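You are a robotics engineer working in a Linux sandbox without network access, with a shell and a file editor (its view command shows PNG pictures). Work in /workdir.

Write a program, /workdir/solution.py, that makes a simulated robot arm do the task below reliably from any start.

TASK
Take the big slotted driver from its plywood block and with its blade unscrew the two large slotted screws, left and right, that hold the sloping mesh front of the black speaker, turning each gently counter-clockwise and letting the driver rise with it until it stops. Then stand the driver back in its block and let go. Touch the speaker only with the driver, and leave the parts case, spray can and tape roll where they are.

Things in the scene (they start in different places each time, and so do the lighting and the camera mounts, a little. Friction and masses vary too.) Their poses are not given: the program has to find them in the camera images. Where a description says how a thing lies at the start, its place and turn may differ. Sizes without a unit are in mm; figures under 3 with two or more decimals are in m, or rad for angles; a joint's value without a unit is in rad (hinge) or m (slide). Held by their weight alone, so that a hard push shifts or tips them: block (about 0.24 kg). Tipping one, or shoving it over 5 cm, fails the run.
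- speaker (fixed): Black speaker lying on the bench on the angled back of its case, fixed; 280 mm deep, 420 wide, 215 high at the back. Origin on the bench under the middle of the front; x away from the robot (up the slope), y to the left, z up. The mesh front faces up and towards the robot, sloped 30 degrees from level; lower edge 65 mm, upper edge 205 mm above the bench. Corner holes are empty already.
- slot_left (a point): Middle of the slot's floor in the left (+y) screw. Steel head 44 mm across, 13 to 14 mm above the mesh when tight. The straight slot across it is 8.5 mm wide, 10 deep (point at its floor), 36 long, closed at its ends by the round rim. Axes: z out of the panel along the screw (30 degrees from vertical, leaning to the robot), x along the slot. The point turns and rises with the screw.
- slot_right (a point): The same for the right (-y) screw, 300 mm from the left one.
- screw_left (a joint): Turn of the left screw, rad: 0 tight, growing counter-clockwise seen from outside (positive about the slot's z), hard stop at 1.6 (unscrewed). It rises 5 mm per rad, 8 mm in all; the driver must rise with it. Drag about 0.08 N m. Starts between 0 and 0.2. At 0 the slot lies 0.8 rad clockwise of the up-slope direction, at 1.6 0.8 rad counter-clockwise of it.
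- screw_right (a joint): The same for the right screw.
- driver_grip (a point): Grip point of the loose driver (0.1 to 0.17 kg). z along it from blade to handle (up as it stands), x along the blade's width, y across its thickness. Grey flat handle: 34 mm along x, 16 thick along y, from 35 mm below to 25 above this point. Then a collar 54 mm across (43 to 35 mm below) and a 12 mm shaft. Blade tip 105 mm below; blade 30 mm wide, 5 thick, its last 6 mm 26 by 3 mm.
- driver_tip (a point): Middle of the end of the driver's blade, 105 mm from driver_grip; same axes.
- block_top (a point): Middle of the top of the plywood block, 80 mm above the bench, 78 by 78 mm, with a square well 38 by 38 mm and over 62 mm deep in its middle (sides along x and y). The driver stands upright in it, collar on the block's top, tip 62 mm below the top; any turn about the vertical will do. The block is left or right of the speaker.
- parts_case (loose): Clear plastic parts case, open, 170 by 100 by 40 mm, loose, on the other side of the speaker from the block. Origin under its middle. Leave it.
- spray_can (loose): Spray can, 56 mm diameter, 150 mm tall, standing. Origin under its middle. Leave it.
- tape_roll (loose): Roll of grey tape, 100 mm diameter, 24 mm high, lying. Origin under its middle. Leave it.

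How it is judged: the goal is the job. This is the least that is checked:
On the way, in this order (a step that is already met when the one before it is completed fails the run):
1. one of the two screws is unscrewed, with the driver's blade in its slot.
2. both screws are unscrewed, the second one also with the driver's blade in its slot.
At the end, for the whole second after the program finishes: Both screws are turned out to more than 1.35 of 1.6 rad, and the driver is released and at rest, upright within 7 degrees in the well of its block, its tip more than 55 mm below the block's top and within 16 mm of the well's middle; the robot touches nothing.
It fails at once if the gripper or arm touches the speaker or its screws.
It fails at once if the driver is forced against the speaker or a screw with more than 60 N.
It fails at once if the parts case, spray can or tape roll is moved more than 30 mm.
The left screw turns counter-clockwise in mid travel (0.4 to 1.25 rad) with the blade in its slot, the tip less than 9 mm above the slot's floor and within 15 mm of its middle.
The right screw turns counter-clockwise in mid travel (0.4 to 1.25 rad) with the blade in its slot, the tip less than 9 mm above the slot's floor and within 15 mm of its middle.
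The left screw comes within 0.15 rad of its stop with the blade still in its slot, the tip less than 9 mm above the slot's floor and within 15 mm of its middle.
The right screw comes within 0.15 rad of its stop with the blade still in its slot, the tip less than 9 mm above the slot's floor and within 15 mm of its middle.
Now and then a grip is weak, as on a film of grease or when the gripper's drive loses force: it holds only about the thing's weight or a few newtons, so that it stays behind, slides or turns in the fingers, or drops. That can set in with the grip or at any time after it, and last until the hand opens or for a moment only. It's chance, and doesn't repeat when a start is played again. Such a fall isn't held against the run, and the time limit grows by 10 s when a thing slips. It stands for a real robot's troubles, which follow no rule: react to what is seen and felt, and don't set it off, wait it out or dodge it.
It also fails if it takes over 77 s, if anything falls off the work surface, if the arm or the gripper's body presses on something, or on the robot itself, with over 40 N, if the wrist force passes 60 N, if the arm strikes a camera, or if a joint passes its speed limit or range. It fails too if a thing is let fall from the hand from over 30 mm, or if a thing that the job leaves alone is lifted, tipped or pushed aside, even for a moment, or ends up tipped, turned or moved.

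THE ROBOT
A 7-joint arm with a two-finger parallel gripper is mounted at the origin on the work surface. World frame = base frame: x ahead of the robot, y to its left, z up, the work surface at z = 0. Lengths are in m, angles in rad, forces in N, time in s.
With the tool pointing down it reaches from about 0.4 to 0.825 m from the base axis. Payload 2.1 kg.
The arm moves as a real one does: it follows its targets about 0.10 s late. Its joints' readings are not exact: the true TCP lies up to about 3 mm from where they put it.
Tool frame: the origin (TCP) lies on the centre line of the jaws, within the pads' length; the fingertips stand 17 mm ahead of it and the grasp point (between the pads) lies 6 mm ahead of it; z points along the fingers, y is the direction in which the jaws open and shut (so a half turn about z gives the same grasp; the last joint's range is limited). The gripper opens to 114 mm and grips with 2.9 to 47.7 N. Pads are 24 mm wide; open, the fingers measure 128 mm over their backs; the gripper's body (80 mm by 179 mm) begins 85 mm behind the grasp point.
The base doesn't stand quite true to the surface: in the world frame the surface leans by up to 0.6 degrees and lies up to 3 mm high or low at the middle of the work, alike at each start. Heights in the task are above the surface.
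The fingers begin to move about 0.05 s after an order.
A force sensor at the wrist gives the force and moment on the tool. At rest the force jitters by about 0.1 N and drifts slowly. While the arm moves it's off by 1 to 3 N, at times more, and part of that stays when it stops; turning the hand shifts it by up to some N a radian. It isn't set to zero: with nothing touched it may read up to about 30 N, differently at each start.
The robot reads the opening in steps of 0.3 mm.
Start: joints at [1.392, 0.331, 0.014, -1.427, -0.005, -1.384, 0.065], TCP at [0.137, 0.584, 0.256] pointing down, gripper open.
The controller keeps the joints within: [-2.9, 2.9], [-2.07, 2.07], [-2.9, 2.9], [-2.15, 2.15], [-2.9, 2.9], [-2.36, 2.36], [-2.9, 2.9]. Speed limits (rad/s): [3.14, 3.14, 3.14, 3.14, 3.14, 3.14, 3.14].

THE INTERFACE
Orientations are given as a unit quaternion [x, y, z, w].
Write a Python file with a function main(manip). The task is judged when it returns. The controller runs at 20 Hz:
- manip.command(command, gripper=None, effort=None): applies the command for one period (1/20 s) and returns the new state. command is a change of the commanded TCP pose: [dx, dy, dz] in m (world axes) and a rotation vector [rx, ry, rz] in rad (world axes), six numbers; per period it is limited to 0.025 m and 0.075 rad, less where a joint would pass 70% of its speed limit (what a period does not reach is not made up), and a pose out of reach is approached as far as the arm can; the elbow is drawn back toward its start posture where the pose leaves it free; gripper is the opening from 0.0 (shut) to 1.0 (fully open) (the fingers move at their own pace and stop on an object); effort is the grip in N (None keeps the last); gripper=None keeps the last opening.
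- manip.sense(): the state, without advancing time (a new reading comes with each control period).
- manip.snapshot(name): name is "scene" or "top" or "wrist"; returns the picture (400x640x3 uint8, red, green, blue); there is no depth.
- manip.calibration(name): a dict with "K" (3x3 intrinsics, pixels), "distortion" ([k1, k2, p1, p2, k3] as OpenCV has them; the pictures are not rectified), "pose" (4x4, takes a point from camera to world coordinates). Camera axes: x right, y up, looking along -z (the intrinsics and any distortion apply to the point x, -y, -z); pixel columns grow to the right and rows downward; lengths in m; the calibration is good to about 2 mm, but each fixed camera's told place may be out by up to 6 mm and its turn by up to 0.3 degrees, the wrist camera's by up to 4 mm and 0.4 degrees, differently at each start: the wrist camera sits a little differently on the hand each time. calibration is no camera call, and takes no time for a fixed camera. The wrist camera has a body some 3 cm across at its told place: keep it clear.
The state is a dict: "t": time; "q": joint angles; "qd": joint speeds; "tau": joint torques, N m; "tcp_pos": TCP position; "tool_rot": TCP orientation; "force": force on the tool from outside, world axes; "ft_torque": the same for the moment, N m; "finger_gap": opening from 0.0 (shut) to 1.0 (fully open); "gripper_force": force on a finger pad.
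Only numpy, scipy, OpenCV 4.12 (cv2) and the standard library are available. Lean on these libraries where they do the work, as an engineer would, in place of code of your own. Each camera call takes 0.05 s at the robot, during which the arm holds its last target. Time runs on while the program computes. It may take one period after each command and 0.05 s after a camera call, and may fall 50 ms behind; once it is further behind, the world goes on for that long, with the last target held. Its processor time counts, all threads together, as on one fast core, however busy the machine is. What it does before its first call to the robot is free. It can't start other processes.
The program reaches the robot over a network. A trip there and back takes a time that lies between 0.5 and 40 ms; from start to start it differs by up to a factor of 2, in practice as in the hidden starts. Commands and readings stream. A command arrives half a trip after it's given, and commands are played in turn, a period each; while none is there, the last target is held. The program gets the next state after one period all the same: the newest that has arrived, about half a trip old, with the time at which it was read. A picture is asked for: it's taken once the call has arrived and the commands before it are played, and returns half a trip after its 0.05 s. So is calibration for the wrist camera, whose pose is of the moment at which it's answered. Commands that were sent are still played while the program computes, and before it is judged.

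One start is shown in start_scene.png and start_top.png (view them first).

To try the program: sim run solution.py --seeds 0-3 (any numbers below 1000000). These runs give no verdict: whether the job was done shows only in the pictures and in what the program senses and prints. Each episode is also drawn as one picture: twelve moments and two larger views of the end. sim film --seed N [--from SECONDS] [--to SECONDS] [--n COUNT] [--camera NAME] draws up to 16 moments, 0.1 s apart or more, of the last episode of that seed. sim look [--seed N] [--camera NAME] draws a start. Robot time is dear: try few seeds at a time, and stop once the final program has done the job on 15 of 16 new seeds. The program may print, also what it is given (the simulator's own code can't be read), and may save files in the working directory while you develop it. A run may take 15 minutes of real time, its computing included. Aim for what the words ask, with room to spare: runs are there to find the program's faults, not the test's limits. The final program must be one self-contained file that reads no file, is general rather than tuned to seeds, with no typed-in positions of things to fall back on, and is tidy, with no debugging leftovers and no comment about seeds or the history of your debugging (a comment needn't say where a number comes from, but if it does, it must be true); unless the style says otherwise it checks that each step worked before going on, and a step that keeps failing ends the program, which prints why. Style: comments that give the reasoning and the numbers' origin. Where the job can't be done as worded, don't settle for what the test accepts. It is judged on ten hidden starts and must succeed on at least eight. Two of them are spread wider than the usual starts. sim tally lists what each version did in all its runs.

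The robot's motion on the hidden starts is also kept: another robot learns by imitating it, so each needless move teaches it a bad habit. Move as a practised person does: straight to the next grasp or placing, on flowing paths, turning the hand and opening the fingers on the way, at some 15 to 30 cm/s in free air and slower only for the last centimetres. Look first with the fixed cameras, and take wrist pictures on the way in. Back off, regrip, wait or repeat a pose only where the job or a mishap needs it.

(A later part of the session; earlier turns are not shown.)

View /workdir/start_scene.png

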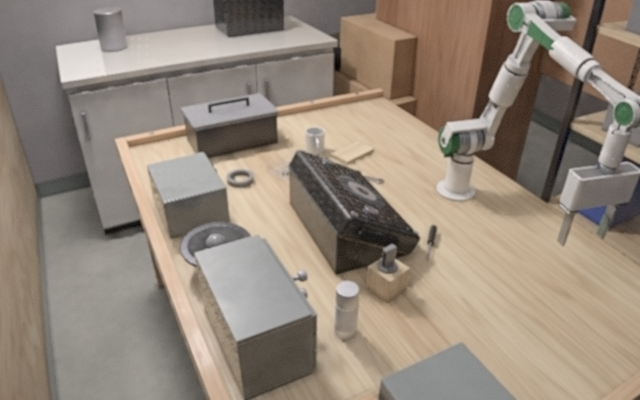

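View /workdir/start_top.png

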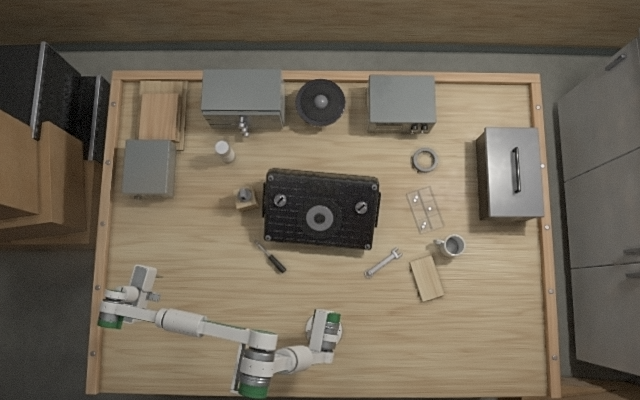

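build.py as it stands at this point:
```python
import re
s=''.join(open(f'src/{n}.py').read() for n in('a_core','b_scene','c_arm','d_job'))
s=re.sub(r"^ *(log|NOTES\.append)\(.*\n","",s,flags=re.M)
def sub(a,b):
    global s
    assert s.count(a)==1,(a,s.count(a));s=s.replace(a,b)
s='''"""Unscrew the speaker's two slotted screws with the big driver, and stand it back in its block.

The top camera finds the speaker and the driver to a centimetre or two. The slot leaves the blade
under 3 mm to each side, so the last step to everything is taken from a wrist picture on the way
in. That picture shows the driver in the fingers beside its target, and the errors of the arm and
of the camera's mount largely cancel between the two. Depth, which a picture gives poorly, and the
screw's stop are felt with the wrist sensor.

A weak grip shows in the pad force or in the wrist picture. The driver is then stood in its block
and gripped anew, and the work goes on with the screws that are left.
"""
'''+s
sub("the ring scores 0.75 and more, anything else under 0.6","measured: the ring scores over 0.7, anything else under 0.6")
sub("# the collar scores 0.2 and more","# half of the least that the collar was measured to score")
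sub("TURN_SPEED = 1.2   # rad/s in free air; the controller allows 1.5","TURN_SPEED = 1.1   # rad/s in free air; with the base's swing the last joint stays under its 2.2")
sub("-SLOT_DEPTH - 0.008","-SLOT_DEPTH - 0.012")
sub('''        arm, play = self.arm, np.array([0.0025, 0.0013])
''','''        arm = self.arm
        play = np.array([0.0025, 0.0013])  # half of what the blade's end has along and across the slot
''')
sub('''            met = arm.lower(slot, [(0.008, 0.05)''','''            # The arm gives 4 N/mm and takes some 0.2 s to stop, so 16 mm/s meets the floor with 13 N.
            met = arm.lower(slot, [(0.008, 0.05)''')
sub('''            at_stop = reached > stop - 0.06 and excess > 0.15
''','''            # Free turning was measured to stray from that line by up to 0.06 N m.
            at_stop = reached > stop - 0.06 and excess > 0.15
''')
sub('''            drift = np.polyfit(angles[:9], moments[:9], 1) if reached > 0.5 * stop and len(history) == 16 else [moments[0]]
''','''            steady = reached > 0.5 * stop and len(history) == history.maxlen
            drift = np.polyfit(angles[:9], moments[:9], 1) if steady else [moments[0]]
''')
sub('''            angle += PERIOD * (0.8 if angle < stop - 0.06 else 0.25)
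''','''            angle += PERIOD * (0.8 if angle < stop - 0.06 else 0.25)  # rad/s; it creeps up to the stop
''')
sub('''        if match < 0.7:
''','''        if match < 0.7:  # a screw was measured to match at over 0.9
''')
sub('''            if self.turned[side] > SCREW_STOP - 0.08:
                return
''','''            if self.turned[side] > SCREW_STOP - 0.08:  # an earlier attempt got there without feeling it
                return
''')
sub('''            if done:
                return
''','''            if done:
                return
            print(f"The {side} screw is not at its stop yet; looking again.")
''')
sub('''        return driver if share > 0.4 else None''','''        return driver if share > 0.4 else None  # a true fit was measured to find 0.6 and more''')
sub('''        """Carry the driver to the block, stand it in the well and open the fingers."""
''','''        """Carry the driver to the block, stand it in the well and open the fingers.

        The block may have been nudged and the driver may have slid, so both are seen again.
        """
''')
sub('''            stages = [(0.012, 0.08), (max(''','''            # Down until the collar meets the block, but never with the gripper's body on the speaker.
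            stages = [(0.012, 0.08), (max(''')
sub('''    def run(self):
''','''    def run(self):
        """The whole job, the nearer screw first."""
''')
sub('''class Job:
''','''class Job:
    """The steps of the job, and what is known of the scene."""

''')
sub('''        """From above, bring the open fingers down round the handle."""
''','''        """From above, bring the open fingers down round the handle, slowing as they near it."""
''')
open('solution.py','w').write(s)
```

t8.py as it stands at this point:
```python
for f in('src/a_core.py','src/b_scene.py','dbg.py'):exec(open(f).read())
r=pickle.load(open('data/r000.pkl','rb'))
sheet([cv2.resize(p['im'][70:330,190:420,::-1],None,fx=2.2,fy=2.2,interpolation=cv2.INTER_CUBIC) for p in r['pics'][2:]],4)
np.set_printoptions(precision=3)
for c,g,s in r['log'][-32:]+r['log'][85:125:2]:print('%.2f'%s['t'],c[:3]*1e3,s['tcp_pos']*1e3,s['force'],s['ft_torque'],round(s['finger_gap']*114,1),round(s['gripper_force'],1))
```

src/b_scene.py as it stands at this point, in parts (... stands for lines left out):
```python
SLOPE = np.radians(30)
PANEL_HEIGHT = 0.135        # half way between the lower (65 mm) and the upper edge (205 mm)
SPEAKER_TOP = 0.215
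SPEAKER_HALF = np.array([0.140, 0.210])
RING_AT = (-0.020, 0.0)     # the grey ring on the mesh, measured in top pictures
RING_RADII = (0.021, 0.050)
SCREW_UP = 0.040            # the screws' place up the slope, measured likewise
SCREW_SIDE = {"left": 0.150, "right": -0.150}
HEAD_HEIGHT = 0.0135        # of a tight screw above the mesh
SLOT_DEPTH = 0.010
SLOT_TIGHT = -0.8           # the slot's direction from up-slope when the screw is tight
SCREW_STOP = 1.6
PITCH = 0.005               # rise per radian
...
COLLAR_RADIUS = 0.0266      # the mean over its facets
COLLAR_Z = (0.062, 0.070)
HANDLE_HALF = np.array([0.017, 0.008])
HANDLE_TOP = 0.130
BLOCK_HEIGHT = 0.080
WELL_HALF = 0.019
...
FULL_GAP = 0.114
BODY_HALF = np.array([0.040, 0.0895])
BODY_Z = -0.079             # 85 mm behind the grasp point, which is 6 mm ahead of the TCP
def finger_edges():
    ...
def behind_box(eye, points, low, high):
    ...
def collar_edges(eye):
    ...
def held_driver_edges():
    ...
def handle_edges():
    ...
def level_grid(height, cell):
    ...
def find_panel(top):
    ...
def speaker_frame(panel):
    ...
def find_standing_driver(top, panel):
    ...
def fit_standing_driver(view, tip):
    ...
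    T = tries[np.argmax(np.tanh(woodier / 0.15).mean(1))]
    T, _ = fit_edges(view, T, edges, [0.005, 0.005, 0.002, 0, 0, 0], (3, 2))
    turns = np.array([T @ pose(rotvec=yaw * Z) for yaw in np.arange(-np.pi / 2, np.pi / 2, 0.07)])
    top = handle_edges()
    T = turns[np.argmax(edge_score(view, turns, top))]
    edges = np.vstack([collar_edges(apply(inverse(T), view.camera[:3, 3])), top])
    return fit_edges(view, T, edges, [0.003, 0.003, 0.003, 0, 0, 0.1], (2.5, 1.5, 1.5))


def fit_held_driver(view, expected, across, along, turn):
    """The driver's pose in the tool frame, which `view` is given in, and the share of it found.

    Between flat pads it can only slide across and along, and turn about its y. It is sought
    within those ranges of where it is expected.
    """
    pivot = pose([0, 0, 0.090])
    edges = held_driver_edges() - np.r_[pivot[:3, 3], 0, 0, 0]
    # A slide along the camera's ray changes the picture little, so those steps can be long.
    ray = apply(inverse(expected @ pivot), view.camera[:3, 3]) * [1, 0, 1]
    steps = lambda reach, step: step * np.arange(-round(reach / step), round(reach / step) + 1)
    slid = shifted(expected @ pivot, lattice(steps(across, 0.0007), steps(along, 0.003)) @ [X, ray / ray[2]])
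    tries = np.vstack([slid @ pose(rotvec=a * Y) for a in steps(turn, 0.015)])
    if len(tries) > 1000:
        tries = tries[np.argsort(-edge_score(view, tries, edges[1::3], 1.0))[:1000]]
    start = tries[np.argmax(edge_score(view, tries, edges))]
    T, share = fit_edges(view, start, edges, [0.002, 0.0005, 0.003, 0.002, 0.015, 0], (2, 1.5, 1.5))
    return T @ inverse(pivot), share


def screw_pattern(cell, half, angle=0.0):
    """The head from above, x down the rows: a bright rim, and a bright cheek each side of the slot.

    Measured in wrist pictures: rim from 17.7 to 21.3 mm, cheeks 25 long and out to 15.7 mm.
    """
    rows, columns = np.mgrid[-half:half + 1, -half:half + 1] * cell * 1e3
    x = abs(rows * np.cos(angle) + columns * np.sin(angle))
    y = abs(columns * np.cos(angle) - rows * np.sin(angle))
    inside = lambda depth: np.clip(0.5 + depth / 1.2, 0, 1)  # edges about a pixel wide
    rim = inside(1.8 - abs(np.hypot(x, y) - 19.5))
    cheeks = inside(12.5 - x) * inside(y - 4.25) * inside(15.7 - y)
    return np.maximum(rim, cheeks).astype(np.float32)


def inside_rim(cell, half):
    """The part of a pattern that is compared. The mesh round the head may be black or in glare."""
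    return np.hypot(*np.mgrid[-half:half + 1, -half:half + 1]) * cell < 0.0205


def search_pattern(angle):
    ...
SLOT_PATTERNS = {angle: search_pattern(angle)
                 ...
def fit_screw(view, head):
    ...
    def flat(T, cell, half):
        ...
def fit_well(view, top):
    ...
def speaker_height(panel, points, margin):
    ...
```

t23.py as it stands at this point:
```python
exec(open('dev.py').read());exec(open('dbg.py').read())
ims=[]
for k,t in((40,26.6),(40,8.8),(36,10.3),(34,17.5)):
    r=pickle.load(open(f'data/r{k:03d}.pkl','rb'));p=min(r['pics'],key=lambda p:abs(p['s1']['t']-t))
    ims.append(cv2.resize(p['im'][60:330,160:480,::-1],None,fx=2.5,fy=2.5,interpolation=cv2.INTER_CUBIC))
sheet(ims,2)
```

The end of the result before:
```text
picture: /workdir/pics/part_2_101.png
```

```bash
cd /workdir; sed -e '/^s=re.sub/d' -e "s/^open('solution.py','w').write(s)/open('dev.py','w').write(s+open('devwrap.py').read())/" build.py > mkdev.py; python3 mkdev.py; sim run dev.py --seeds 101 > o.txt; cat o.txt
```

```text
seed 101: ran (58.99 s, 0.5 s of it while the program computed)
  peaks (forces smoothed over 0.04 s; joint_speed as a share of its limit): {'wrist_N': 18.17, 'joint_speed': 0.52}
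  printed:
    0.0 mount [-0.93  1.04 -0.64] 0.843
    4.9 standing [ 581.62 -326.88   16.68] [-2.38  1.12 -1.32] -0.256 0.772
    6.8 held [ 2.49 -0.26 97.41] -0.005 0.75 0.016 44.951
    7.4 grip [ 1.99 -0.4  97.94] -0.003 px 0.386 0.75 44.951
    9.3 grip [ 2.13 -0.58 96.78] -0.002 px 0.852 0.855 44.951
    9.3 screw right [ 3.99  1.75 -0.  ] 0.068 0.97
    9.3 ray 1.878 2.062 1.397
    12.7 enter True [  1.75  -0.37 -20.4 ]
    13.8 turn False True -1.184 0.644
    The right screw is not at its stop yet; looking again.
    Gripping anew: the gripper has lost its force.
    16.4 grip [-13.49  -0.19  92.22] 0.156 px 8.693 0.553 16.784
    16.4 well [ 2.83 -3.18 62.08] 1.0
    18.4 put [ 4.05 -1.18 53.75]
    19.5 grip [-12.82  -0.23  91.53] 0.14 px 2.083 0.513 16.784
    19.5 well [-0.9  -0.28 62.03] 0.65
    21.1 put [ 1.68 -0.65 54.17]
    22.2 grip [ 0.53 -0.25 83.12] 0.003 px 8.631 0.684 16.784
    22.2 well [ 0.03  0.13 62.04] 0.65
    24.0 put [-0.95  0.28 58.17]
    25.1 grip [ 7.39 -0.53 89.67] -0.139 px 5.7 0.842 47.538
    25.1 well [-0.2   0.65 61.94] 0.95
    27.8 put [ 0.07 -0.1  -0.94]
    29.0 held [  1.11  -0.24 101.32] -0.002 0.776 0.016 44.955
    29.6 grip [  0.61  -0.44 101.92] -0.001 px 0.448 0.763 44.954
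    31.6 grip [  1.37  -0.6  101.28] -0.007 px 0.658 0.921 44.954
    31.6 screw right [-0.84  0.2  -0.  ] 0.486 0.954
    31.6 ray -2.701 -3.349 1.152
    34.3 enter True [ -0.32  -0.11 -12.1 ]
    36.6 turn True False 0.037 0.206
    39.3 grip [  0.66  -0.58 101.15] -0.001 px 0.552 0.855 44.955
    39.3 screw left [0.64 1.28 0.  ] 0.193 0.939
    39.3 ray -0.563 1.119 1.152
    42.1 enter True [ -0.05   0.16 -12.68]
    43.4 turn False True -0.891 0.605
    The left screw is not at its stop yet; looking again.
    44.8 grip [  1.22  -0.61 102.05] -0.008 px 0.321 0.908 44.954
    44.8 screw left [-0.68  0.94  0.  ] 0.778 0.939
    44.8 ray -3.915 -2.034 1.152
    47.6 enter True [ -0.31   0.51 -12.94]
    49.5 turn True False 0.049 0.237
    53.4 grip [  0.14  -0.66 101.89] 0.004 px 0.45 0.816 44.954
    53.4 well [-0.22 -1.16 62.03] 1.0
    56.2 put [ 0.11  0.1  -0.62]
    57.6 standing [ 585.82 -330.04   17.93] [ 0.36 -0.13 -1.23] -0.32 0.747
    Both screws are at their stops, and the driver stands in its block.
    saved 49
seed 101 drawn, picture: /workdir/pics/film_83_101.png
1 run
```

```bash
cd /workdir; python3 - <<'E'
exec(open('dev.py').read());exec(open('dbg.py').read())
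r=pickle.load(open('data/r049.pkl','rb'))
for n in r['notes']:
    if n[0]=='turn' and (n[1]<14 or 42<n[1]): print('%.2f %.2f %.2f %.2f'%n[1:5],n[5])
for c,g,s in r['log'][::2]:
    if 9<s['t']<26: print('%.2f'%s['t'],s['tcp_pos']*1e3,round(s['finger_gap']*114,1),round(s['gripper_force'],1),s['force']@tcp(s)[:3,:3])
E
```

```text
12.77 0.04 -0.00 0.00 [21.21 -4.99  4.59  0.3   0.8   0.15]
12.82 0.08 -0.00 0.01 [20.98 -5.18  2.32  0.24  0.85  0.15]
12.87 0.12 -0.00 0.01 [21.09 -5.4   2.19  0.19  0.89  0.14]
12.92 0.16 -0.00 0.01 [21.03 -5.43  1.74  0.2   0.88  0.14]
12.97 0.20 -0.00 0.02 [20.93 -5.66  1.29  0.2   0.85  0.14]
13.02 0.24 0.01 0.02 [21.29 -5.03  0.88  0.16  0.84  0.13]
13.07 0.28 0.02 0.04 [20.81 -6.06  0.71  0.12  0.89  0.11]
13.12 0.32 0.04 0.05 [20.37 -6.54 -0.74  0.09  0.91  0.1 ]
13.17 0.36 0.07 0.10 [20.86 -5.34 -1.23  0.11  0.87  0.05]
13.22 0.40 0.09 0.14 [21.79 -5.38  0.67  0.15  0.83  0.01]
13.27 0.44 0.13 0.16 [20.44 -5.5   0.45  0.15  0.8  -0.  ]
13.32 0.48 0.16 0.30 [21.25 -5.41  1.35  0.04  0.77 -0.15]
13.37 0.52 0.20 0.35 [21.69 -4.96  2.15  0.08  0.8  -0.19]
13.42 0.56 0.24 0.39 [21.85 -4.91  2.33  0.09  0.81 -0.24]
13.47 0.60 0.28 0.43 [21.64 -5.08  1.79  0.08  0.82 -0.28]
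13.52 0.64 0.32 0.48 [20.81 -6.15  3.32  0.09  0.81 -0.32]
13.57 0.68 0.36 0.51 [21.81 -5.39  2.74  0.09  0.82 -0.36]
13.62 0.72 0.40 0.51 [20.69 -4.22  4.    0.09  0.83 -0.37]
13.67 0.76 0.44 0.57 [19.95 -4.81  4.13  0.09  0.87 -0.43]
13.72 0.80 0.48 0.60 [19.24 -4.54  4.98  0.09  0.89 -0.46]
13.77 0.84 0.52 0.64 [19.79 -3.95  4.65  0.09  0.9  -0.51]
42.18 0.04 -0.01 0.00 [ 18.41 -10.94   1.25  -0.71   1.15  -0.02]
42.23 0.08 -0.01 -0.00 [19.01 -8.85 -3.75 -0.27  1.13 -0.02]
42.28 0.12 -0.01 -0.01 [18.88 -9.12 -4.65 -0.21  1.07 -0.01]
42.33 0.16 -0.01 -0.00 [19.18 -9.12 -4.37 -0.2   1.07 -0.02]
42.38 0.20 -0.00 -0.01 [19.42 -9.37 -3.82 -0.21  1.05 -0.01]
42.43 0.24 0.01 0.01 [19.37 -8.94 -3.39 -0.19  1.04 -0.03]
42.48 0.28 0.02 0.02 [19.18 -9.21 -2.83 -0.19  0.99 -0.04]
42.53 0.32 0.04 0.04 [18.91 -9.3  -3.23 -0.25  1.06 -0.07]
42.58 0.36 0.07 0.08 [ 18.97 -10.18  -4.31  -0.32   1.14  -0.1 ]
42.63 0.40 0.10 0.10 [ 18.45 -10.    -4.38  -0.39   1.21  -0.12]
42.68 0.44 0.13 0.16 [17.43 -9.42 -4.21 -0.41  1.26 -0.18]
42.73 0.48 0.17 0.28 [17.44 -8.66 -2.81 -0.39  1.34 -0.31]
42.78 0.52 0.21 0.32 [18.4  -9.03 -2.65 -0.43  1.3  -0.35]
42.83 0.56 0.25 0.35 [18.   -8.35 -2.88 -0.47  1.26 -0.38]
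42.88 0.60 0.29 0.38 [18.47 -7.89 -1.35 -0.48  1.27 -0.41]
42.93 0.64 0.33 0.41 [18.3  -7.94 -1.64 -0.49  1.26 -0.43]
42.98 0.68 0.37 0.45 [18.   -7.79 -1.06 -0.5   1.26 -0.47]
43.03 0.72 0.41 0.49 [17.5  -8.69 -1.27 -0.51  1.27 -0.5 ]
43.08 0.76 0.45 0.52 [17.25 -7.91 -2.07 -0.55  1.28 -0.54]
43.13 0.80 0.49 0.55 [16.4  -8.27 -1.92 -0.57  1.29 -0.57]
43.18 0.84 0.53 0.55 [16.82 -8.34 -2.73 -0.6   1.32 -0.58]
43.23 0.88 0.57 0.58 [16.32 -8.19 -1.86 -0.64  1.32 -0.62]
43.28 0.92 0.61 0.58 [16.34 -7.99 -0.03 -0.68  1.35 -0.64]
43.33 0.96 0.65 0.57 [15.5  -8.9  -0.52 -0.72  1.36 -0.67]
43.38 1.00 0.69 0.60 [15.19 -9.12 -0.85 -0.75  1.37 -0.73]
47.63 0.04 0.00 0.00 [  9.56 -16.93   3.43  -0.08   1.16  -0.47]
47.68 0.08 0.00 -0.00 [  9.98 -17.17   1.84  -0.18   1.12  -0.47]
47.73 0.12 0.00 -0.01 [ 10.13 -16.9    0.69  -0.13   1.05  -0.46]
47.78 0.16 0.00 -0.00 [ 10.34 -17.01  -0.01  -0.1    1.02  -0.47]
47.83 0.20 0.01 -0.01 [ 10.11 -16.87  -0.16  -0.11   1.01  -0.46]
47.88 0.24 0.01 0.01 [  9.33 -16.55   0.43  -0.08   0.98  -0.48]
47.93 0.28 0.03 0.03 [  9.82 -16.48  -0.45  -0.04   0.95  -0.5 ]
47.98 0.32 0.05 0.04 [  9.95 -16.84  -1.46   0.01   0.93  -0.51]
48.03 0.36 0.07 0.05 [ 10.14 -16.41  -1.88  -0.03   0.87  -0.53]
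48.08 0.40 0.10 0.08 [ 10.44 -16.21  -2.7   -0.04   0.86  -0.55]
48.13 0.44 0.14 0.08 [ 10.56 -16.18  -1.11  -0.04   0.84  -0.55]
48.18 0.48 0.17 0.25 [  9.68 -16.98  -0.63   0.08   0.86  -0.72]
48.23 0.52 0.21 0.27 [  9.69 -16.53   0.22  -0.07   0.85  -0.74]
48.28 0.56 0.25 0.30 [  9.24 -16.33   1.45  -0.13   0.87  -0.77]
48.33 0.60 0.29 0.32 [ 10.36 -16.5    2.23  -0.17   0.91  -0.79]
48.38 0.64 0.33 0.33 [  9.66 -15.94   3.01  -0.22   0.92  -0.8 ]
48.43 0.68 0.37 0.37 [  9.83 -16.23   4.21  -0.27   0.93  -0.84]
48.48 0.72 0.41 0.38 [  8.94 -14.78   3.32  -0.33   0.94  -0.83]
48.53 0.76 0.45 0.40 [  7.95 -15.76   5.37  -0.37   0.97  -0.86]
48.58 0.80 0.49 0.40 [  7.87 -15.79   4.    -0.42   1.    -0.87]
48.63 0.84 0.53 -0.24 [  7.72 -16.58   5.08  -0.43   1.01  -0.9 ]
48.68 0.88 0.57 -0.28 [  7.64 -16.7    5.2   -0.45   1.01  -0.89]
48.73 0.92 0.61 -0.27 [  8.37 -16.54   5.19  -0.47   1.01  -0.91]
48.78 0.96 0.65 -0.28 [  8.78 -15.69   3.9   -0.47   1.02  -0.9 ]
48.83 0.97 0.69 -0.23 [  8.04 -16.31   4.57  -0.49   1.04  -0.91]
48.88 0.99 0.73 -0.20 [  7.22 -16.49   4.02  -0.52   1.05  -0.9 ]
48.93 1.00 0.77 -0.08 [  7.62 -15.82   4.96  -0.53   1.05  -0.93]
48.98 1.01 0.81 -0.10 [  7.37 -15.23   4.64  -0.55   1.06  -0.92]
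49.03 1.02 0.85 -0.09 [  7.25 -16.2    4.79  -0.55   1.06  -0.93]
49.08 1.04 0.88 -0.10 [  6.28 -17.49   3.62  -0.57   1.06  -0.92]
49.13 1.05 0.91 -0.09 [  5.34 -17.11   3.54  -0.59   1.09  -0.91]
49.18 1.06 0.94 -0.09 [  5.67 -16.01   4.15  -0.6    1.1   -0.9 ]
49.23 1.07 0.96 -0.07 [  5.53 -16.16   3.78  -0.62   1.13  -0.89]
49.28 1.09 0.98 -0.06 [  5.28 -16.54   4.61  -0.61   1.15  -0.89]
49.33 1.10 1.00 -0.05 [  5.63 -16.24   4.05  -0.63   1.17  -0.89]
49.38 1.11 1.01 -0.03 [  5.16 -16.19   3.51  -0.65   1.2   -0.91]
49.43 1.12 1.02 0.07 [  5.82 -16.04   3.56  -0.6    1.18  -1.  ]
49.48 1.14 1.03 0.14 [  5.86 -15.44   2.91  -0.57   1.17  -1.07]
49.53 1.15 1.04 0.24 [  5.05 -15.38   3.18  -0.52   1.16  -1.15]
9.02 [ 427.5  -155.12  322.83] 15.8 45.0 [21.22  8.54  5.77]
9.12 [ 413.71 -132.71  325.52] 15.8 45.0 [19.53  5.58  9.88]
9.22 [ 404.58 -118.25  325.92] 15.8 45.0 [20.14  8.13  9.56]
9.32 [ 402.51 -111.8   324.4 ] 15.8 45.0 [20.97  6.72  9.84]
9.52 [ 406.53 -108.43  310.97] 15.8 45.0 [19.01  8.07  8.34]
9.62 [ 410.01 -108.69  306.71] 15.8 45.0 [20.32  7.7   8.83]
9.72 [ 413.91 -108.01  300.78] 15.8 45.0 [20.15  6.08  8.97]
9.82 [ 418.52 -107.42  296.05] 15.8 45.0 [21.33  6.94  7.34]
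9.92 [ 423.34 -107.79  292.18] 15.8 45.0 [21.82  6.19  7.85]
10.02 [ 427.39 -108.9   287.63] 15.8 45.0 [20.75  7.09  9.14]
10.12 [ 431.96 -110.42  284.14] 15.8 45.0 [20.43  7.18  9.53]
10.22 [ 437.43 -112.06  282.34] 15.8 45.0 [21.56  6.79 10.2 ]
10.32 [ 441.91 -113.27  279.76] 15.8 45.0 [21.19  6.44  9.44]
10.42 [ 445.63 -114.19  276.83] 15.8 45.0 [21.14  6.44  9.15]
10.52 [ 449.51 -114.77  274.54] 15.8 45.0 [21.33  6.67  9.57]
10.62 [ 452.51 -114.58  270.86] 15.8 45.0 [20.31  6.74 10.34]
10.72 [ 454.46 -114.19  265.73] 15.8 33.7 [21.15  6.97  9.96]
10.82 [ 456.4  -113.9   261.21] 16.1 16.9 [21.25  6.88  9.91]
10.92 [ 458.08 -113.74  257.76] 16.1 16.8 [20.7   6.32  9.75]
11.02 [ 459.35 -113.66  255.39] 16.1 16.8 [20.96  6.81  9.82]
11.12 [ 460.31 -113.64  253.74] 16.1 16.8 [21.67  6.76  9.17]
11.22 [ 461.14 -113.63  252.33] 16.1 16.8 [20.36  7.    8.96]
11.32 [ 461.97 -113.62  250.95] 16.1 16.8 [20.79  6.98  8.92]
11.42 [ 462.81 -113.61  249.56] 16.1 16.8 [20.66  6.12  8.37]
11.52 [ 463.66 -113.6   248.19] 16.1 16.8 [20.75  6.68  8.58]
11.62 [ 464.52 -113.6   246.82] 16.1 16.8 [20.84  7.18  8.94]
11.72 [ 465.38 -113.59  245.46] 16.1 16.8 [20.83  6.94  8.71]
11.82 [ 466.24 -113.58  244.11] 16.1 16.8 [21.01  6.49  8.24]
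11.92 [ 467.11 -113.58  242.76] 16.1 16.8 [20.9   6.61  8.2 ]
12.02 [ 467.95 -113.57  241.42] 16.1 16.8 [20.44  6.2   6.75]
12.12 [ 468.87 -113.79  240.42] 16.1 16.8 [20.66  6.47  5.94]
12.22 [ 469.81 -113.91  239.16] 16.1 16.8 [21.02  6.28  6.16]
12.32 [ 470.66 -113.86  237.73] 16.1 16.8 [21.65  6.16  6.55]
12.42 [ 471.51 -113.8   236.3 ] 16.1 16.8 [20.91  6.17  6.49]
12.52 [ 472.36 -113.75  234.88] 16.1 16.8 [21.28  6.54  6.65]
12.62 [ 473.4  -114.11  233.87] 16.1 17.5 [22.04  5.97  4.16]
12.72 [ 474.41 -114.98  233.8 ] 16.1 18.2 [21.3   5.17 -4.25]
12.82 [ 474.66 -115.18  233.92] 16.1 16.4 [20.95  5.19 -2.56]
12.92 [ 474.67 -115.15  233.95] 16.1 16.7 [21.01  5.44 -1.96]
13.02 [ 474.52 -115.17  233.88] 16.1 16.7 [21.25  5.18 -1.11]
13.12 [ 473.99 -115.38  233.61] 16.1 16.5 [20.09  7.37  0.53]
13.22 [ 473.84 -114.8   233.54] 16.1 17.0 [21.17  7.43 -0.93]
13.32 [ 473.53 -114.19  233.41] 16.1 16.9 [20.07  8.77 -1.64]
13.42 [ 473.26 -114.34  233.67] 16.1 16.8 [20.02  9.96 -2.62]
13.52 [ 473.01 -114.45  233.95] 16.1 16.8 [17.77 12.38 -3.58]
13.62 [ 472.82 -114.6   234.24] 16.1 17.2 [17.37 11.93 -4.26]
13.72 [ 472.71 -114.75  234.55] 16.1 17.1 [14.92 12.88 -5.2 ]
13.82 [ 472.48 -114.84  234.86] 16.1 16.8 [13.98 13.41 -5.66]
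13.92 [ 472.54 -114.89  235.05] 16.1 17.1 [13.57 13.22 -5.46]
14.02 [ 472.65 -115.03  235.09] 16.1 16.9 [13.45 13.79 -4.82]
14.12 [ 472.62 -115.11  235.18] 16.1 15.9 [14.1  13.5  -1.44]
14.22 [ 471.73 -114.72  235.12] 16.1 15.2 [14.44 13.55  8.74]
14.32 [ 469.52 -113.35  236.24] 16.1 16.7 [15.02 13.41  9.55]
14.42 [ 465.99 -113.23  239.22] 16.1 16.8 [16.01 13.07  9.44]
14.52 [ 462.33 -113.45  244.13] 16.1 16.8 [14.65 12.73  9.89]
14.62 [ 458.92 -114.02  252.49] 16.1 16.8 [14.59 13.73  8.48]
14.72 [ 452.42 -114.27  263.59] 16.1 16.8 [13.11 14.66  8.34]
14.82 [ 441.28 -113.71  278.11] 16.1 16.8 [13.79 12.61  9.9 ]
14.92 [ 427.17 -112.72  294.86] 16.1 16.8 [14.2  10.56  9.66]
15.02 [ 414.77 -111.68  308.66] 16.1 16.8 [16.45 11.02  9.84]
15.12 [ 407.99 -110.84  315.79] 16.1 16.8 [16.46 11.74  9.05]
15.22 [ 408.2  -111.08  315.76] 16.1 16.8 [14.67 11.78  9.54]
15.32 [ 415.13 -115.39  310.88] 16.1 16.8 [15.65 11.17  8.4 ]
15.42 [ 426.25 -128.62  306.29] 16.1 16.8 [16.68 10.8   9.5 ]
15.52 [ 441.16 -147.99  301.4 ] 16.1 16.8 [17.8  11.46  9.35]
15.62 [ 458.42 -171.44  299.16] 16.1 16.8 [16.55 11.68  9.15]
15.72 [ 475.72 -195.2   296.18] 16.1 16.8 [17.59 11.48  7.69]
15.82 [ 493.53 -218.72  292.85] 16.1 16.8 [17.56 13.03  7.97]
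15.92 [ 511.54 -240.84  289.16] 16.1 16.8 [16.62 13.4   5.42]
16.02 [ 529.31 -263.8   285.15] 16.1 16.8 [16.82 12.98  9.14]
16.12 [ 545.58 -286.28  280.26] 16.1 16.8 [18.82 12.55  4.83]
16.22 [ 559.67 -306.84  274.05] 16.1 16.8 [21.36 13.16  5.14]
16.32 [ 567.07 -316.38  266.49] 16.1 16.8 [18.9  11.16  4.82]
16.57 [ 568.17 -321.98  256.02] 16.1 16.8 [17.46 11.9   4.68]
16.67 [ 568.09 -322.37  253.26] 16.1 16.8 [18.01 12.27  4.76]
16.77 [ 566.99 -322.33  245.48] 16.1 16.8 [16.91 12.25  4.12]
16.87 [ 567.44 -322.7   236.8 ] 16.1 16.8 [17.73 12.52  6.04]
16.97 [ 568.93 -323.56  228.28] 16.1 16.8 [16.46 11.45  4.19]
17.07 [ 571.22 -324.4   222.82] 16.1 16.8 [17.86 12.03  5.87]
17.17 [ 572.95 -324.86  218.23] 16.1 16.8 [17.64 12.19  5.53]
17.27 [ 576.43 -326.26  213.86] 16.1 16.8 [18.01 11.28  6.18]
17.37 [ 579.3  -327.38  209.07] 16.1 16.8 [18.59 11.82  7.04]
17.47 [ 581.3  -328.17  203.59] 16.1 16.8 [16.99 11.58  7.18]
17.57 [ 582.97 -328.76  197.88] 16.1 16.8 [17.64 11.94  7.31]
17.67 [ 583.76 -328.91  192.93] 16.1 16.8 [17.93 12.15  7.29]
17.77 [ 584.28 -328.88  188.95] 16.1 16.8 [17.83 12.59  6.47]
17.87 [ 584.5  -329.14  184.64] 16.1 16.8 [17.8  12.18  7.74]
17.97 [ 584.54 -329.2   180.06] 16.1 16.8 [16.74 12.55  7.53]
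18.07 [ 584.59 -329.27  175.89] 16.1 16.8 [17.33 12.49  7.89]
18.17 [ 584.65 -329.34  171.69] 16.1 16.8 [16.89 11.6   7.27]
18.27 [ 584.68 -329.44  167.1 ] 16.1 17.3 [16.49 11.66  3.25]
18.37 [ 587.86 -330.47  166.33] 16.1 19.4 [ 17.65  10.96 -11.5 ]
18.47 [ 588.66 -330.14  166.55] 16.1 14.0 [17.73 12.04 -3.39]
18.57 [ 587.1  -330.16  166.63] 16.1 16.4 [17.76 11.81 -1.15]
18.67 [ 586.   -329.61  166.76] 16.1 16.0 [17.43 12.67  2.47]
18.77 [ 582.46 -328.58  168.24] 16.1 16.5 [17.46 12.7   8.35]
18.87 [ 583.06 -328.25  179.1 ] 16.1 16.8 [16.76 13.32  7.81]
18.97 [ 584.43 -329.02  195.81] 16.1 16.8 [18.9  11.81  7.97]
19.07 [ 585.   -329.38  212.23] 16.1 16.8 [18.32 11.71  7.55]
19.17 [ 585.03 -329.39  227.4 ] 16.1 16.8 [17.74 12.7   7.35]
19.27 [ 584.98 -329.43  241.43] 16.1 16.8 [17.63 12.55  6.51]
19.37 [ 584.29 -329.37  251.28] 16.1 16.8 [17.36 11.35  7.51]
19.47 [ 583.   -329.2   254.74] 16.1 16.8 [17.67 12.6   6.66]
19.66 [ 578.83 -328.2   248.96] 16.1 16.8 [16.95 11.61  7.15]
19.76 [ 576.27 -327.47  243.43] 16.1 16.8 [16.62 12.69  6.59]
19.86 [ 573.45 -326.78  235.48] 16.1 16.8 [16.89 12.93  7.78]
19.96 [ 573.24 -326.69  230.2 ] 16.1 16.8 [16.42 12.71  6.82]
20.06 [ 575.84 -327.39  223.44] 16.1 16.8 [17.41 11.69  7.47]
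20.16 [ 579.02 -328.08  215.05] 16.1 16.8 [17.55 11.54  6.38]
20.26 [ 582.26 -329.05  207.57] 16.1 16.8 [16.69 12.5   7.53]
20.36 [ 583.94 -329.68  200.56] 16.1 16.8 [18.03 12.03  6.36]
20.46 [ 584.18 -329.83  193.48] 16.1 16.8 [17.24 11.4   8.09]
20.56 [ 584.08 -329.86  187.23] 16.1 16.8 [17.14 11.35  7.83]
20.66 [ 584.04 -329.86  182.13] 16.1 16.8 [17.12 11.92  7.43]
20.76 [ 584.06 -329.87  178.06] 16.1 16.8 [17.42 11.72  7.73]
20.86 [ 584.09 -329.89  174.47] 16.1 16.8 [16.86 12.28  7.44]
20.96 [ 584.13 -329.9   170.69] 16.1 16.8 [17.79 12.99  7.11]
21.06 [ 584.06 -330.01  166.66] 16.1 18.7 [15.59 12.24 -0.34]
21.16 [ 587.32 -330.8   166.4 ] 16.1 17.3 [17.28 11.33 -6.55]
21.26 [ 585.66 -329.99  166.4 ] 16.1 16.4 [16.91 12.44 -2.18]
21.36 [ 584.03 -330.1   166.27] 16.1 16.4 [16.94 11.34 -1.54]
21.46 [ 582.39 -329.33  166.89] 16.1 15.6 [18.27 12.56  8.05]
21.56 [ 581.28 -328.23  173.04] 16.1 16.8 [15.55 11.84  7.9 ]
21.66 [ 582.54 -328.93  187.88] 16.1 16.8 [18.04 12.26  8.08]
21.76 [ 583.51 -329.57  204.84] 16.1 16.8 [17.76 10.52  6.28]
21.86 [ 583.67 -329.66  220.45] 16.1 16.8 [16.83 10.48  5.9 ]
21.96 [ 583.67 -329.67  235.18] 16.1 16.8 [18.3  10.89  6.22]
22.06 [ 583.42 -329.7   247.52] 16.1 16.8 [16.86 12.07  6.12]
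22.16 [ 582.16 -329.42  253.7 ] 16.1 16.8 [17.34 11.51  6.64]
22.41 [ 578.2  -327.86  249.  ] 16.1 16.8 [17.57 12.39  7.28]
22.51 [ 577.6  -327.46  246.7 ] 16.1 16.8 [17.47 12.04  5.8 ]
22.61 [ 574.36 -326.42  239.31] 16.1 16.8 [17.98 12.65  7.97]
22.71 [ 572.29 -326.55  233.97] 16.1 16.8 [17.   12.56  5.86]
22.81 [ 570.28 -327.31  224.33] 16.1 16.8 [18.5  12.32  6.73]
22.91 [ 572.45 -329.42  216.07] 16.1 16.8 [18.24 12.97  5.73]
23.01 [ 576.87 -329.84  208.35] 16.1 16.8 [17.91 12.61  6.07]
23.11 [ 580.38 -330.27  200.73] 16.1 16.8 [18.87 13.08  6.01]
23.21 [ 584.04 -330.92  193.48] 16.1 16.8 [16.9  12.98  5.57]
23.31 [ 584.05 -330.27  187.49] 16.1 16.8 [17.45 12.63  5.77]
23.41 [ 585.37 -330.95  182.63] 16.1 16.8 [17.45 12.46  4.08]
23.51 [ 586.03 -331.04  176.66] 16.1 16.8 [17.36 12.3   5.69]
23.61 [ 584.63 -330.19  171.44] 16.1 16.8 [18.13 12.13  5.16]
23.71 [ 584.33 -330.01  167.73] 16.1 17.5 [18.38 12.41  1.73]
23.81 [ 584.21 -329.9   163.93] 16.1 16.6 [17.45 12.67  4.76]
23.91 [ 583.2  -329.63  161.12] 15.8 47.7 [15.15 11.01 -5.26]
24.01 [ 583.39 -329.72  160.39] 15.8 47.8 [ 12.77  10.7  -12.74]
24.11 [ 583.07 -329.61  160.5 ] 15.8 47.9 [16.89 11.93 -5.25]
24.21 [ 583.07 -329.48  160.76] 15.8 47.8 [17.18 12.44 -2.67]
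24.31 [ 583.26 -329.14  161.46] 15.8 47.5 [17.74 13.61  4.19]
24.41 [ 581.89 -326.64  167.19] 15.8 47.5 [18.14 11.93  5.68]
24.51 [ 583.32 -327.22  181.29] 15.8 47.5 [17.64 13.43  5.37]
24.61 [ 583.81 -328.45  197.77] 15.8 47.5 [18.29 12.55  4.95]
24.71 [ 583.42 -329.54  213.43] 15.8 47.5 [19.86 12.83  5.06]
24.81 [ 583.31 -329.69  227.97] 15.8 47.5 [18.46 11.96  5.81]
24.91 [ 582.91 -329.67  239.53] 15.8 47.5 [18.39 12.13  4.72]
25.01 [ 581.56 -329.38  245.02] 15.8 47.5 [17.44 12.58  4.66]
25.21 [ 577.85 -327.05  240.52] 15.8 47.5 [18.32 12.63  5.57]
25.31 [ 576.34 -327.05  237.23] 15.8 47.5 [17.06 12.67  4.68]
25.41 [ 574.34 -327.35  230.96] 15.8 47.5 [18.97 13.39  5.68]
25.51 [ 571.33 -327.16  224.14] 15.8 47.5 [17.38 12.43  5.08]
25.61 [ 574.05 -329.81  215.86] 15.8 47.5 [18.44 12.38  2.93]
25.71 [ 581.78 -331.79  208.16] 15.8 47.5 [18.47 13.15  4.69]
25.81 [ 586.06 -332.42  200.42] 15.8 47.5 [18.34 12.09  2.68]
25.91 [ 587.92 -332.41  193.56] 15.8 47.5 [19.13 12.03  3.58]
```

```bash
cd /workdir; cat > t27.py <<'E'
exec(open('dev.py').read());exec(open('dbg.py').read())
r=pickle.load(open('data/r049.pkl','rb'));L=[n for n in r['notes'] if n[0]=='look'];ims=[];E=held_driver_edges()
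for t in (16.4,19.5,22.2,25.1):
    i=np.argmin([abs(l[1]-t) for l in L]);p=min(r['pics'],key=lambda p:abs(p['s1']['t']-t));v=View(p['im'],r['cal']['wrist'],L[i][3])
    S=[n for n in r['notes'] if n[0]=='send' and n[1]>L[i][1]][0];T=S[4]
    t0=time.process_time();T2,q=fit_held_driver(v,in_hand(.105),.014,.03,.6);print(T[:3,3]*1e3,T[0,2],T2[:3,3]*1e3,T2[0,2],q,time.process_time()-t0)
    ims.append([draw(v,TT,E,k=4)[110*4:340*4,250*4:370*4] for TT in(T,T2)])
sheet([a for a,b in ims]+[b for a,b in ims],4)
E
python3 t27.py
```

View /workdir/m.png

```text
[-13.49  -0.19  92.22] 0.1557541029370902 [ 1.14 -0.51 90.49] -0.06051046169473369 0.881578947368421 3.6583484630000003
[-13.16  -0.21  91.88] 0.1477113868142767 [ 2.91 -0.47 89.62] -0.07735095241899562 0.881578947368421 1.4498052220000002
[ 0.53 -0.25 83.12] 0.0027028283063094713 [ 5.7  -0.46 89.7 ] -0.1009156914997892 0.8157894736842105 1.4324153079999995
[ 7.39 -0.53 89.67] -0.13899765555634325 [ 7.38 -0.5  89.71] -0.13914465507229218 0.8289473684210527 2.989493442999999
```

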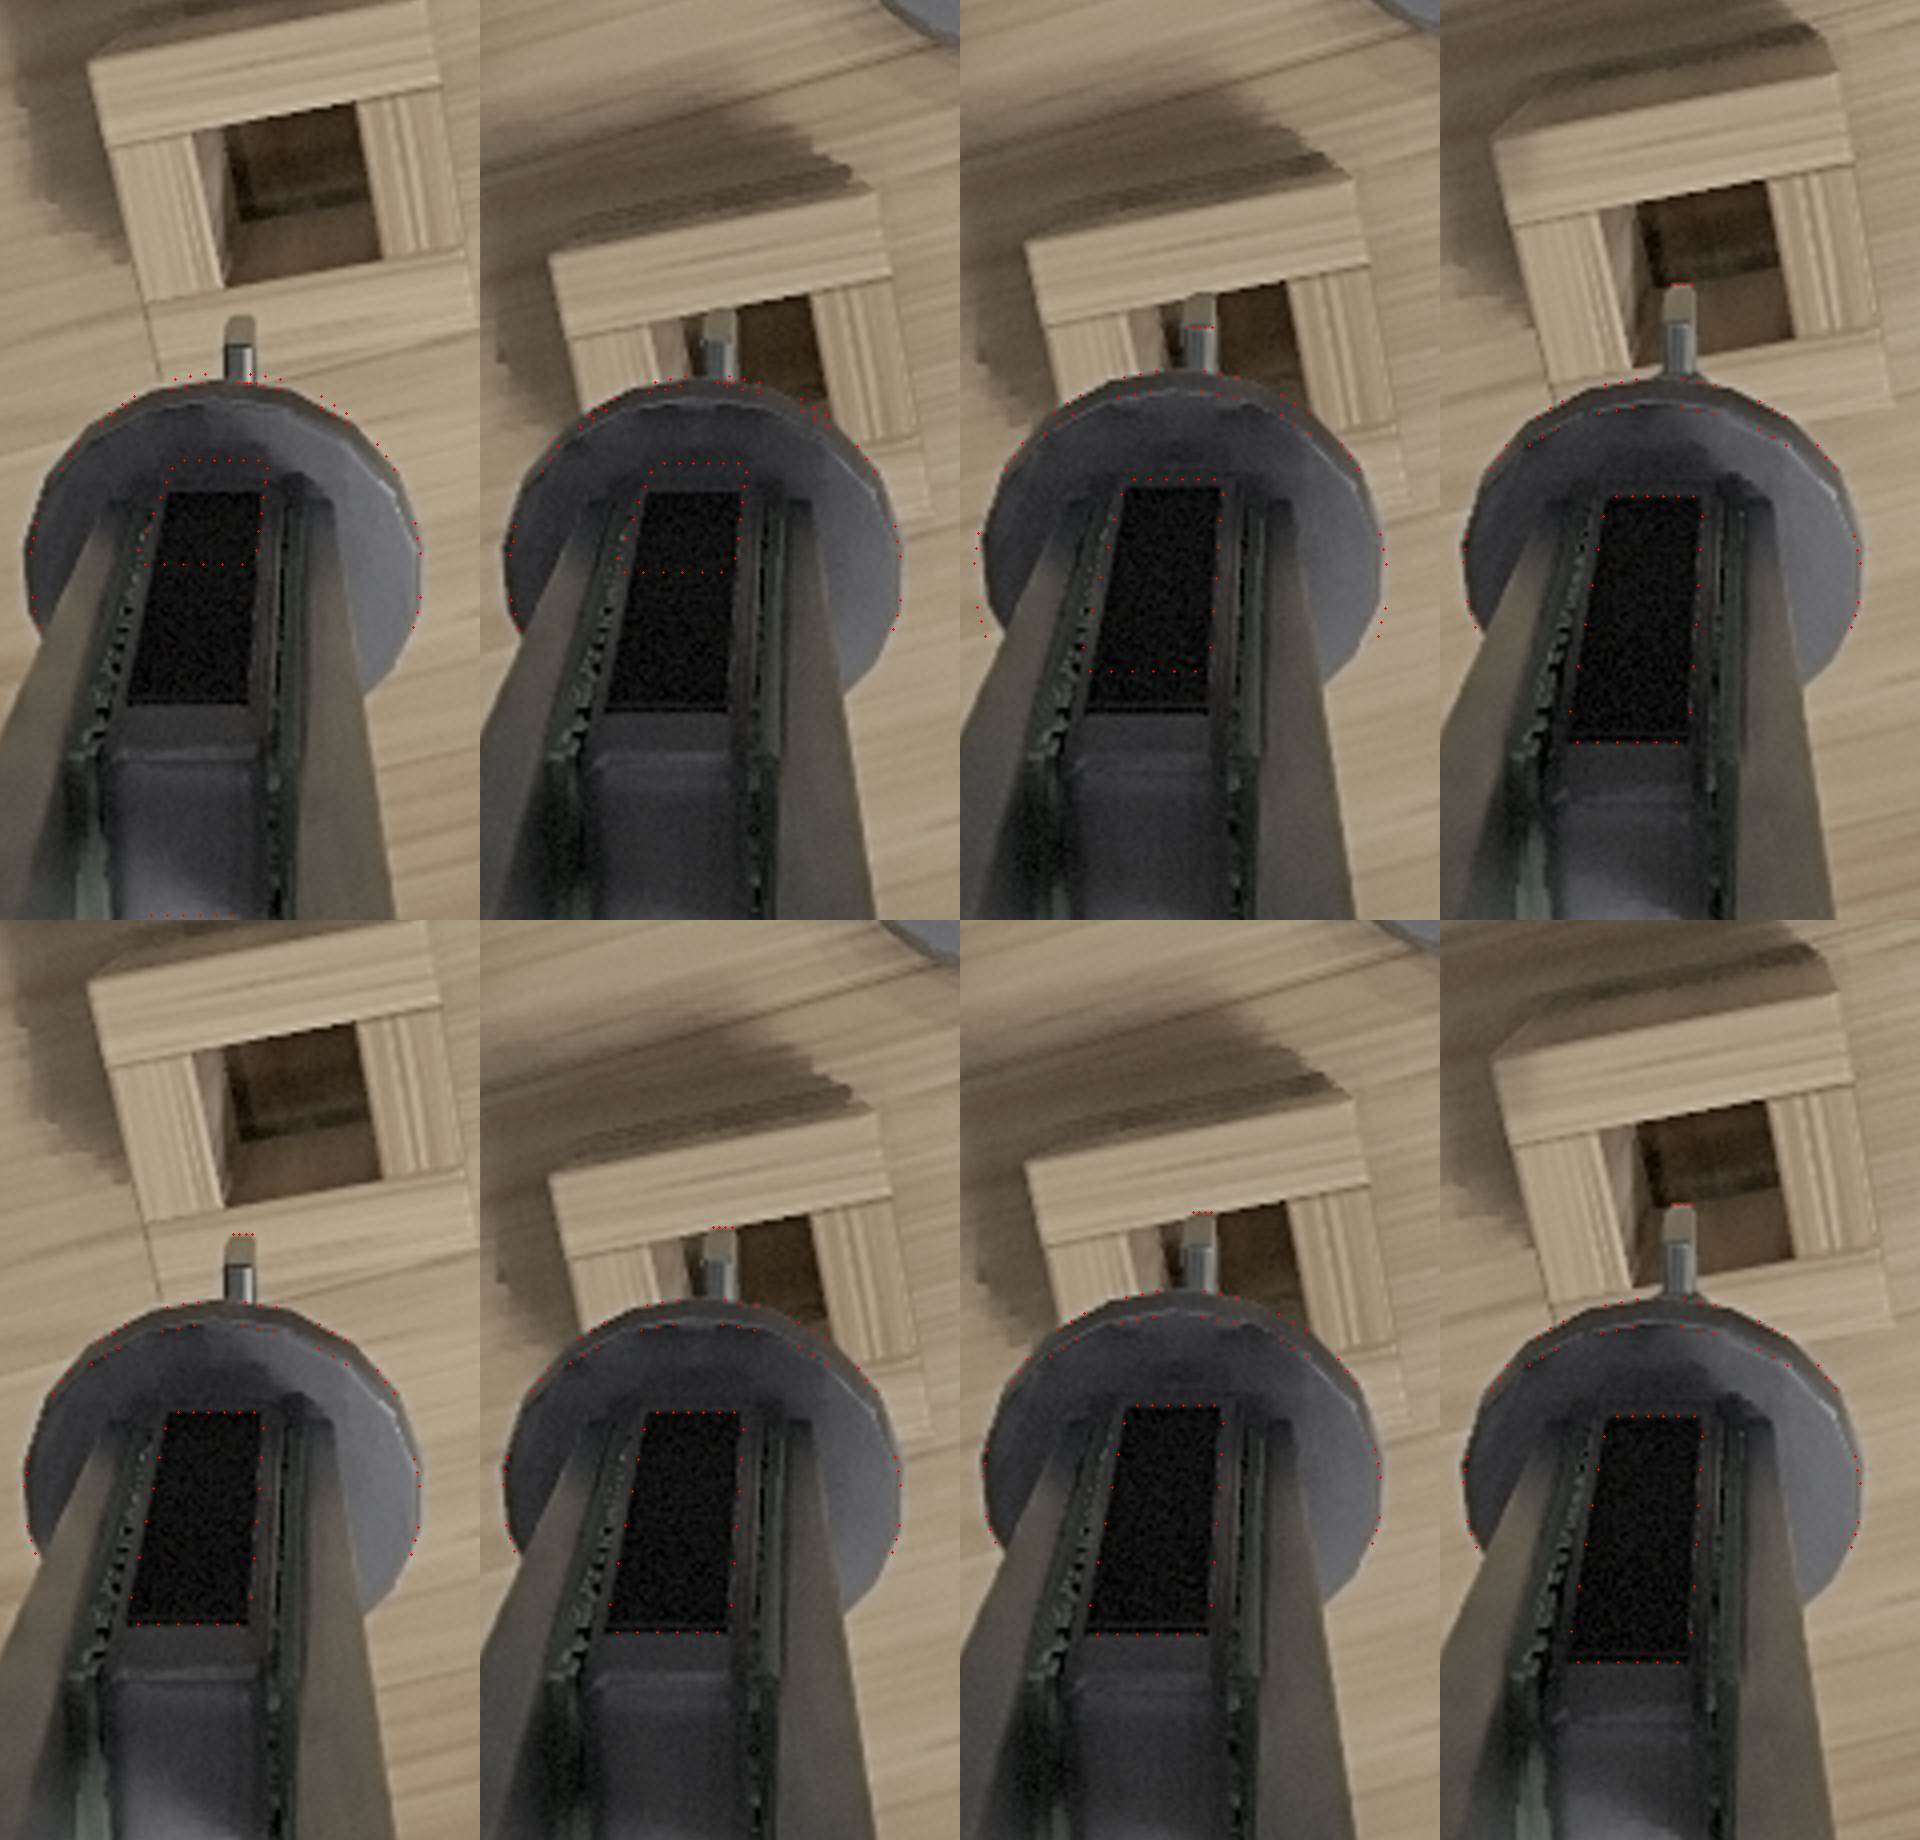

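```bash
cd /workdir; python3 - <<'E'
def sub(f,a,b):
    s=open(f).read();assert s.count(a)==1,(f,a,s.count(a));open(f,'w').write(s.replace(a,b))
f='src/b_scene.py'
s=open(f).read();i=s.index('def fit_held_driver');j=s.index('def screw_pattern')
s=s[:i]+'''def fit_held_driver(view, expected, across, along, turn):
    """The driver's pose in the tool frame, which `view` is given in, and the share of it found.

    Between flat pads it can only slide across and along, and turn about its y. It is sought
    within those ranges of where it is expected.
    """
    pivot = pose([0, 0, 0.090])  # about where the pads hold it
    edges = held_driver_edges() - np.r_[pivot[:3, 3], 0, 0, 0]
    # A slide along the camera's ray changes the picture little, so those steps can be long.
    ray = apply(inverse(expected @ pivot), view.camera[:3, 3]) * [1, 0, 1]
    ray, step = ray / ray[2], np.array([0.0007, 0.003, 0.015])  # each about a pixel

    def placed(changes):
        stack = shifted(expected @ pivot, changes[:, :2] @ [X, ray])
        stack[:, :3, :3] = stack[:, :3, :3] @ Rotation.from_rotvec(changes[:, 2:] * Y).as_matrix()
        return stack

    def spaced(step):
        counts = np.round([across + along * abs(ray[0]), along, turn] / step)
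        changes = lattice(*(np.arange(-n, n + 1) for n in counts)) * step
        return changes[abs(changes[:, :2] @ [1, ray[0]]) <= across]

    changes = spaced(step)
    if len(changes) > 1500:  # a wide search starts with double steps, on a blurred picture
        changes = spaced(2 * step)
        best = changes[np.argsort(-edge_score(view, placed(changes), edges[1::2], 1.2))[:40]]
        changes = (best[:, None] + lattice(*[(-1, 0, 1)] * 3) * step).reshape(-1, 3)
    tries = placed(changes)
    start = tries[np.argmax(edge_score(view, tries, edges))]
    T, share = fit_edges(view, start, edges, [0.002, 0.0005, 0.003, 0.002, 0.015, 0], (2, 1.5, 1.5))
    return T @ inverse(pivot), share


'''+s[j:]
open(f,'w').write(s)
E
python3 mkdev.py
cat > t28.py <<'E'
exec(open('dev.py').read());exec(open('dbg.py').read())
import sys
for k in range(22,50):
    r=pickle.load(open(f'data/r{k:03d}.pkl','rb'));N=r['notes'];ts=[]
    for j,l in enumerate(N):
        if l[0]!='look':continue
        p=min(r['pics'],key=lambda p:abs(p['s1']['t']-l[1]))
        if not .12<p['s1']['finger_gap']<.16:continue
        v=View(p['im'],r['cal']['wrist'],l[3]);T=next(n for n in N[j:] if n[0]=='send')[4]
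        t0=time.process_time();T1,q1=fit_held_driver(v,T,.003,.003,.03);t1=time.process_time();T2,q=fit_held_driver(v,in_hand(.112),.008,.027,.5);t2=time.process_time()
        d=(T2-T1)[:3,3]*1e3;bad=abs(d[0])>2 or abs(d[2])>4
        if bad:print(k,'%.1f'%l[1],T1[:3,3]*1e3,'%.3f %.2f'%(T1[0,2],q1),T2[:3,3]*1e3,'%.3f %.2f'%(T2[0,2],q))
        ts.append((t1-t0,t2-t1))
    print(k,len(ts),np.mean(ts,0))
E
python3 t28.py
```

```text
22 7 [0.02 0.14]
23 7 [0.02 0.12]
24 11 [0.02 0.13]
25 18.4 [ -2.76  -0.23 105.93] -0.016 0.74 [  0.17   0.05 104.68] -0.033 0.70
25 7 [0.02 0.15]
26 18.1 [  0.93  -0.48 105.95] -0.017 0.63 [ -1.72  -0.4  104.06] 0.011 0.79
26 7 [0.02 0.14]
27 7 [0.02 0.14]
28 7 [0.02 0.15]
29 5 [0.02 0.13]
30 6 [0.02 0.14]
31 6 [0.02 0.16]
32 6 [0.02 0.16]
33 5 [0.02 0.16]
34 17.6 [ 2.74 -0.   95.05] -0.005 0.57 [-0.65 -0.03 95.83] 0.019 0.64
34 6 [0.02 0.16]
35 5 [0.02 0.16]
36 7 [0.02 0.15]
37 5 [0.02 0.15]
38 7 [0.02 0.16]
39 6 [0.02 0.16]
40 9 [0.02 0.17]
41 8.9 [ -0.29  -0.02 101.31] 0.004 0.79 [  2.01   0.08 100.78] -0.012 0.59
41 5 [0.02 0.15]
42 5 [0.02 0.16]
43 5 [0.02 0.16]
44 5 [0.02 0.17]
45 5 [0.02 0.13]
46 2 [0.01 0.09]
47 23.2 [  0.43  -0.53 101.94] -0.010 0.66 [ -2.    -0.52 101.17] 0.015 0.68
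47 10 [0.01 0.11]
48 7 [0.01 0.09]
49 16.5 [-13.33  -0.22  90.9 ] 0.162 0.61 [ 1.13 -0.52 90.56] -0.061 0.88
49 19.6 [-12.84  -0.26  91.47] 0.147 0.50 [ 1.88 -0.39 88.82] -0.060 0.74
49 22.3 [ 2.04 -0.16 85.38] -0.028 0.62 [ 5.75 -0.41 88.32] -0.095 0.74
49 29.1 [  0.84  -0.46 101.81] -0.003 0.89 [-1.39  0.02 97.02] 0.047 0.76
49 13 [0.02 0.15]
```

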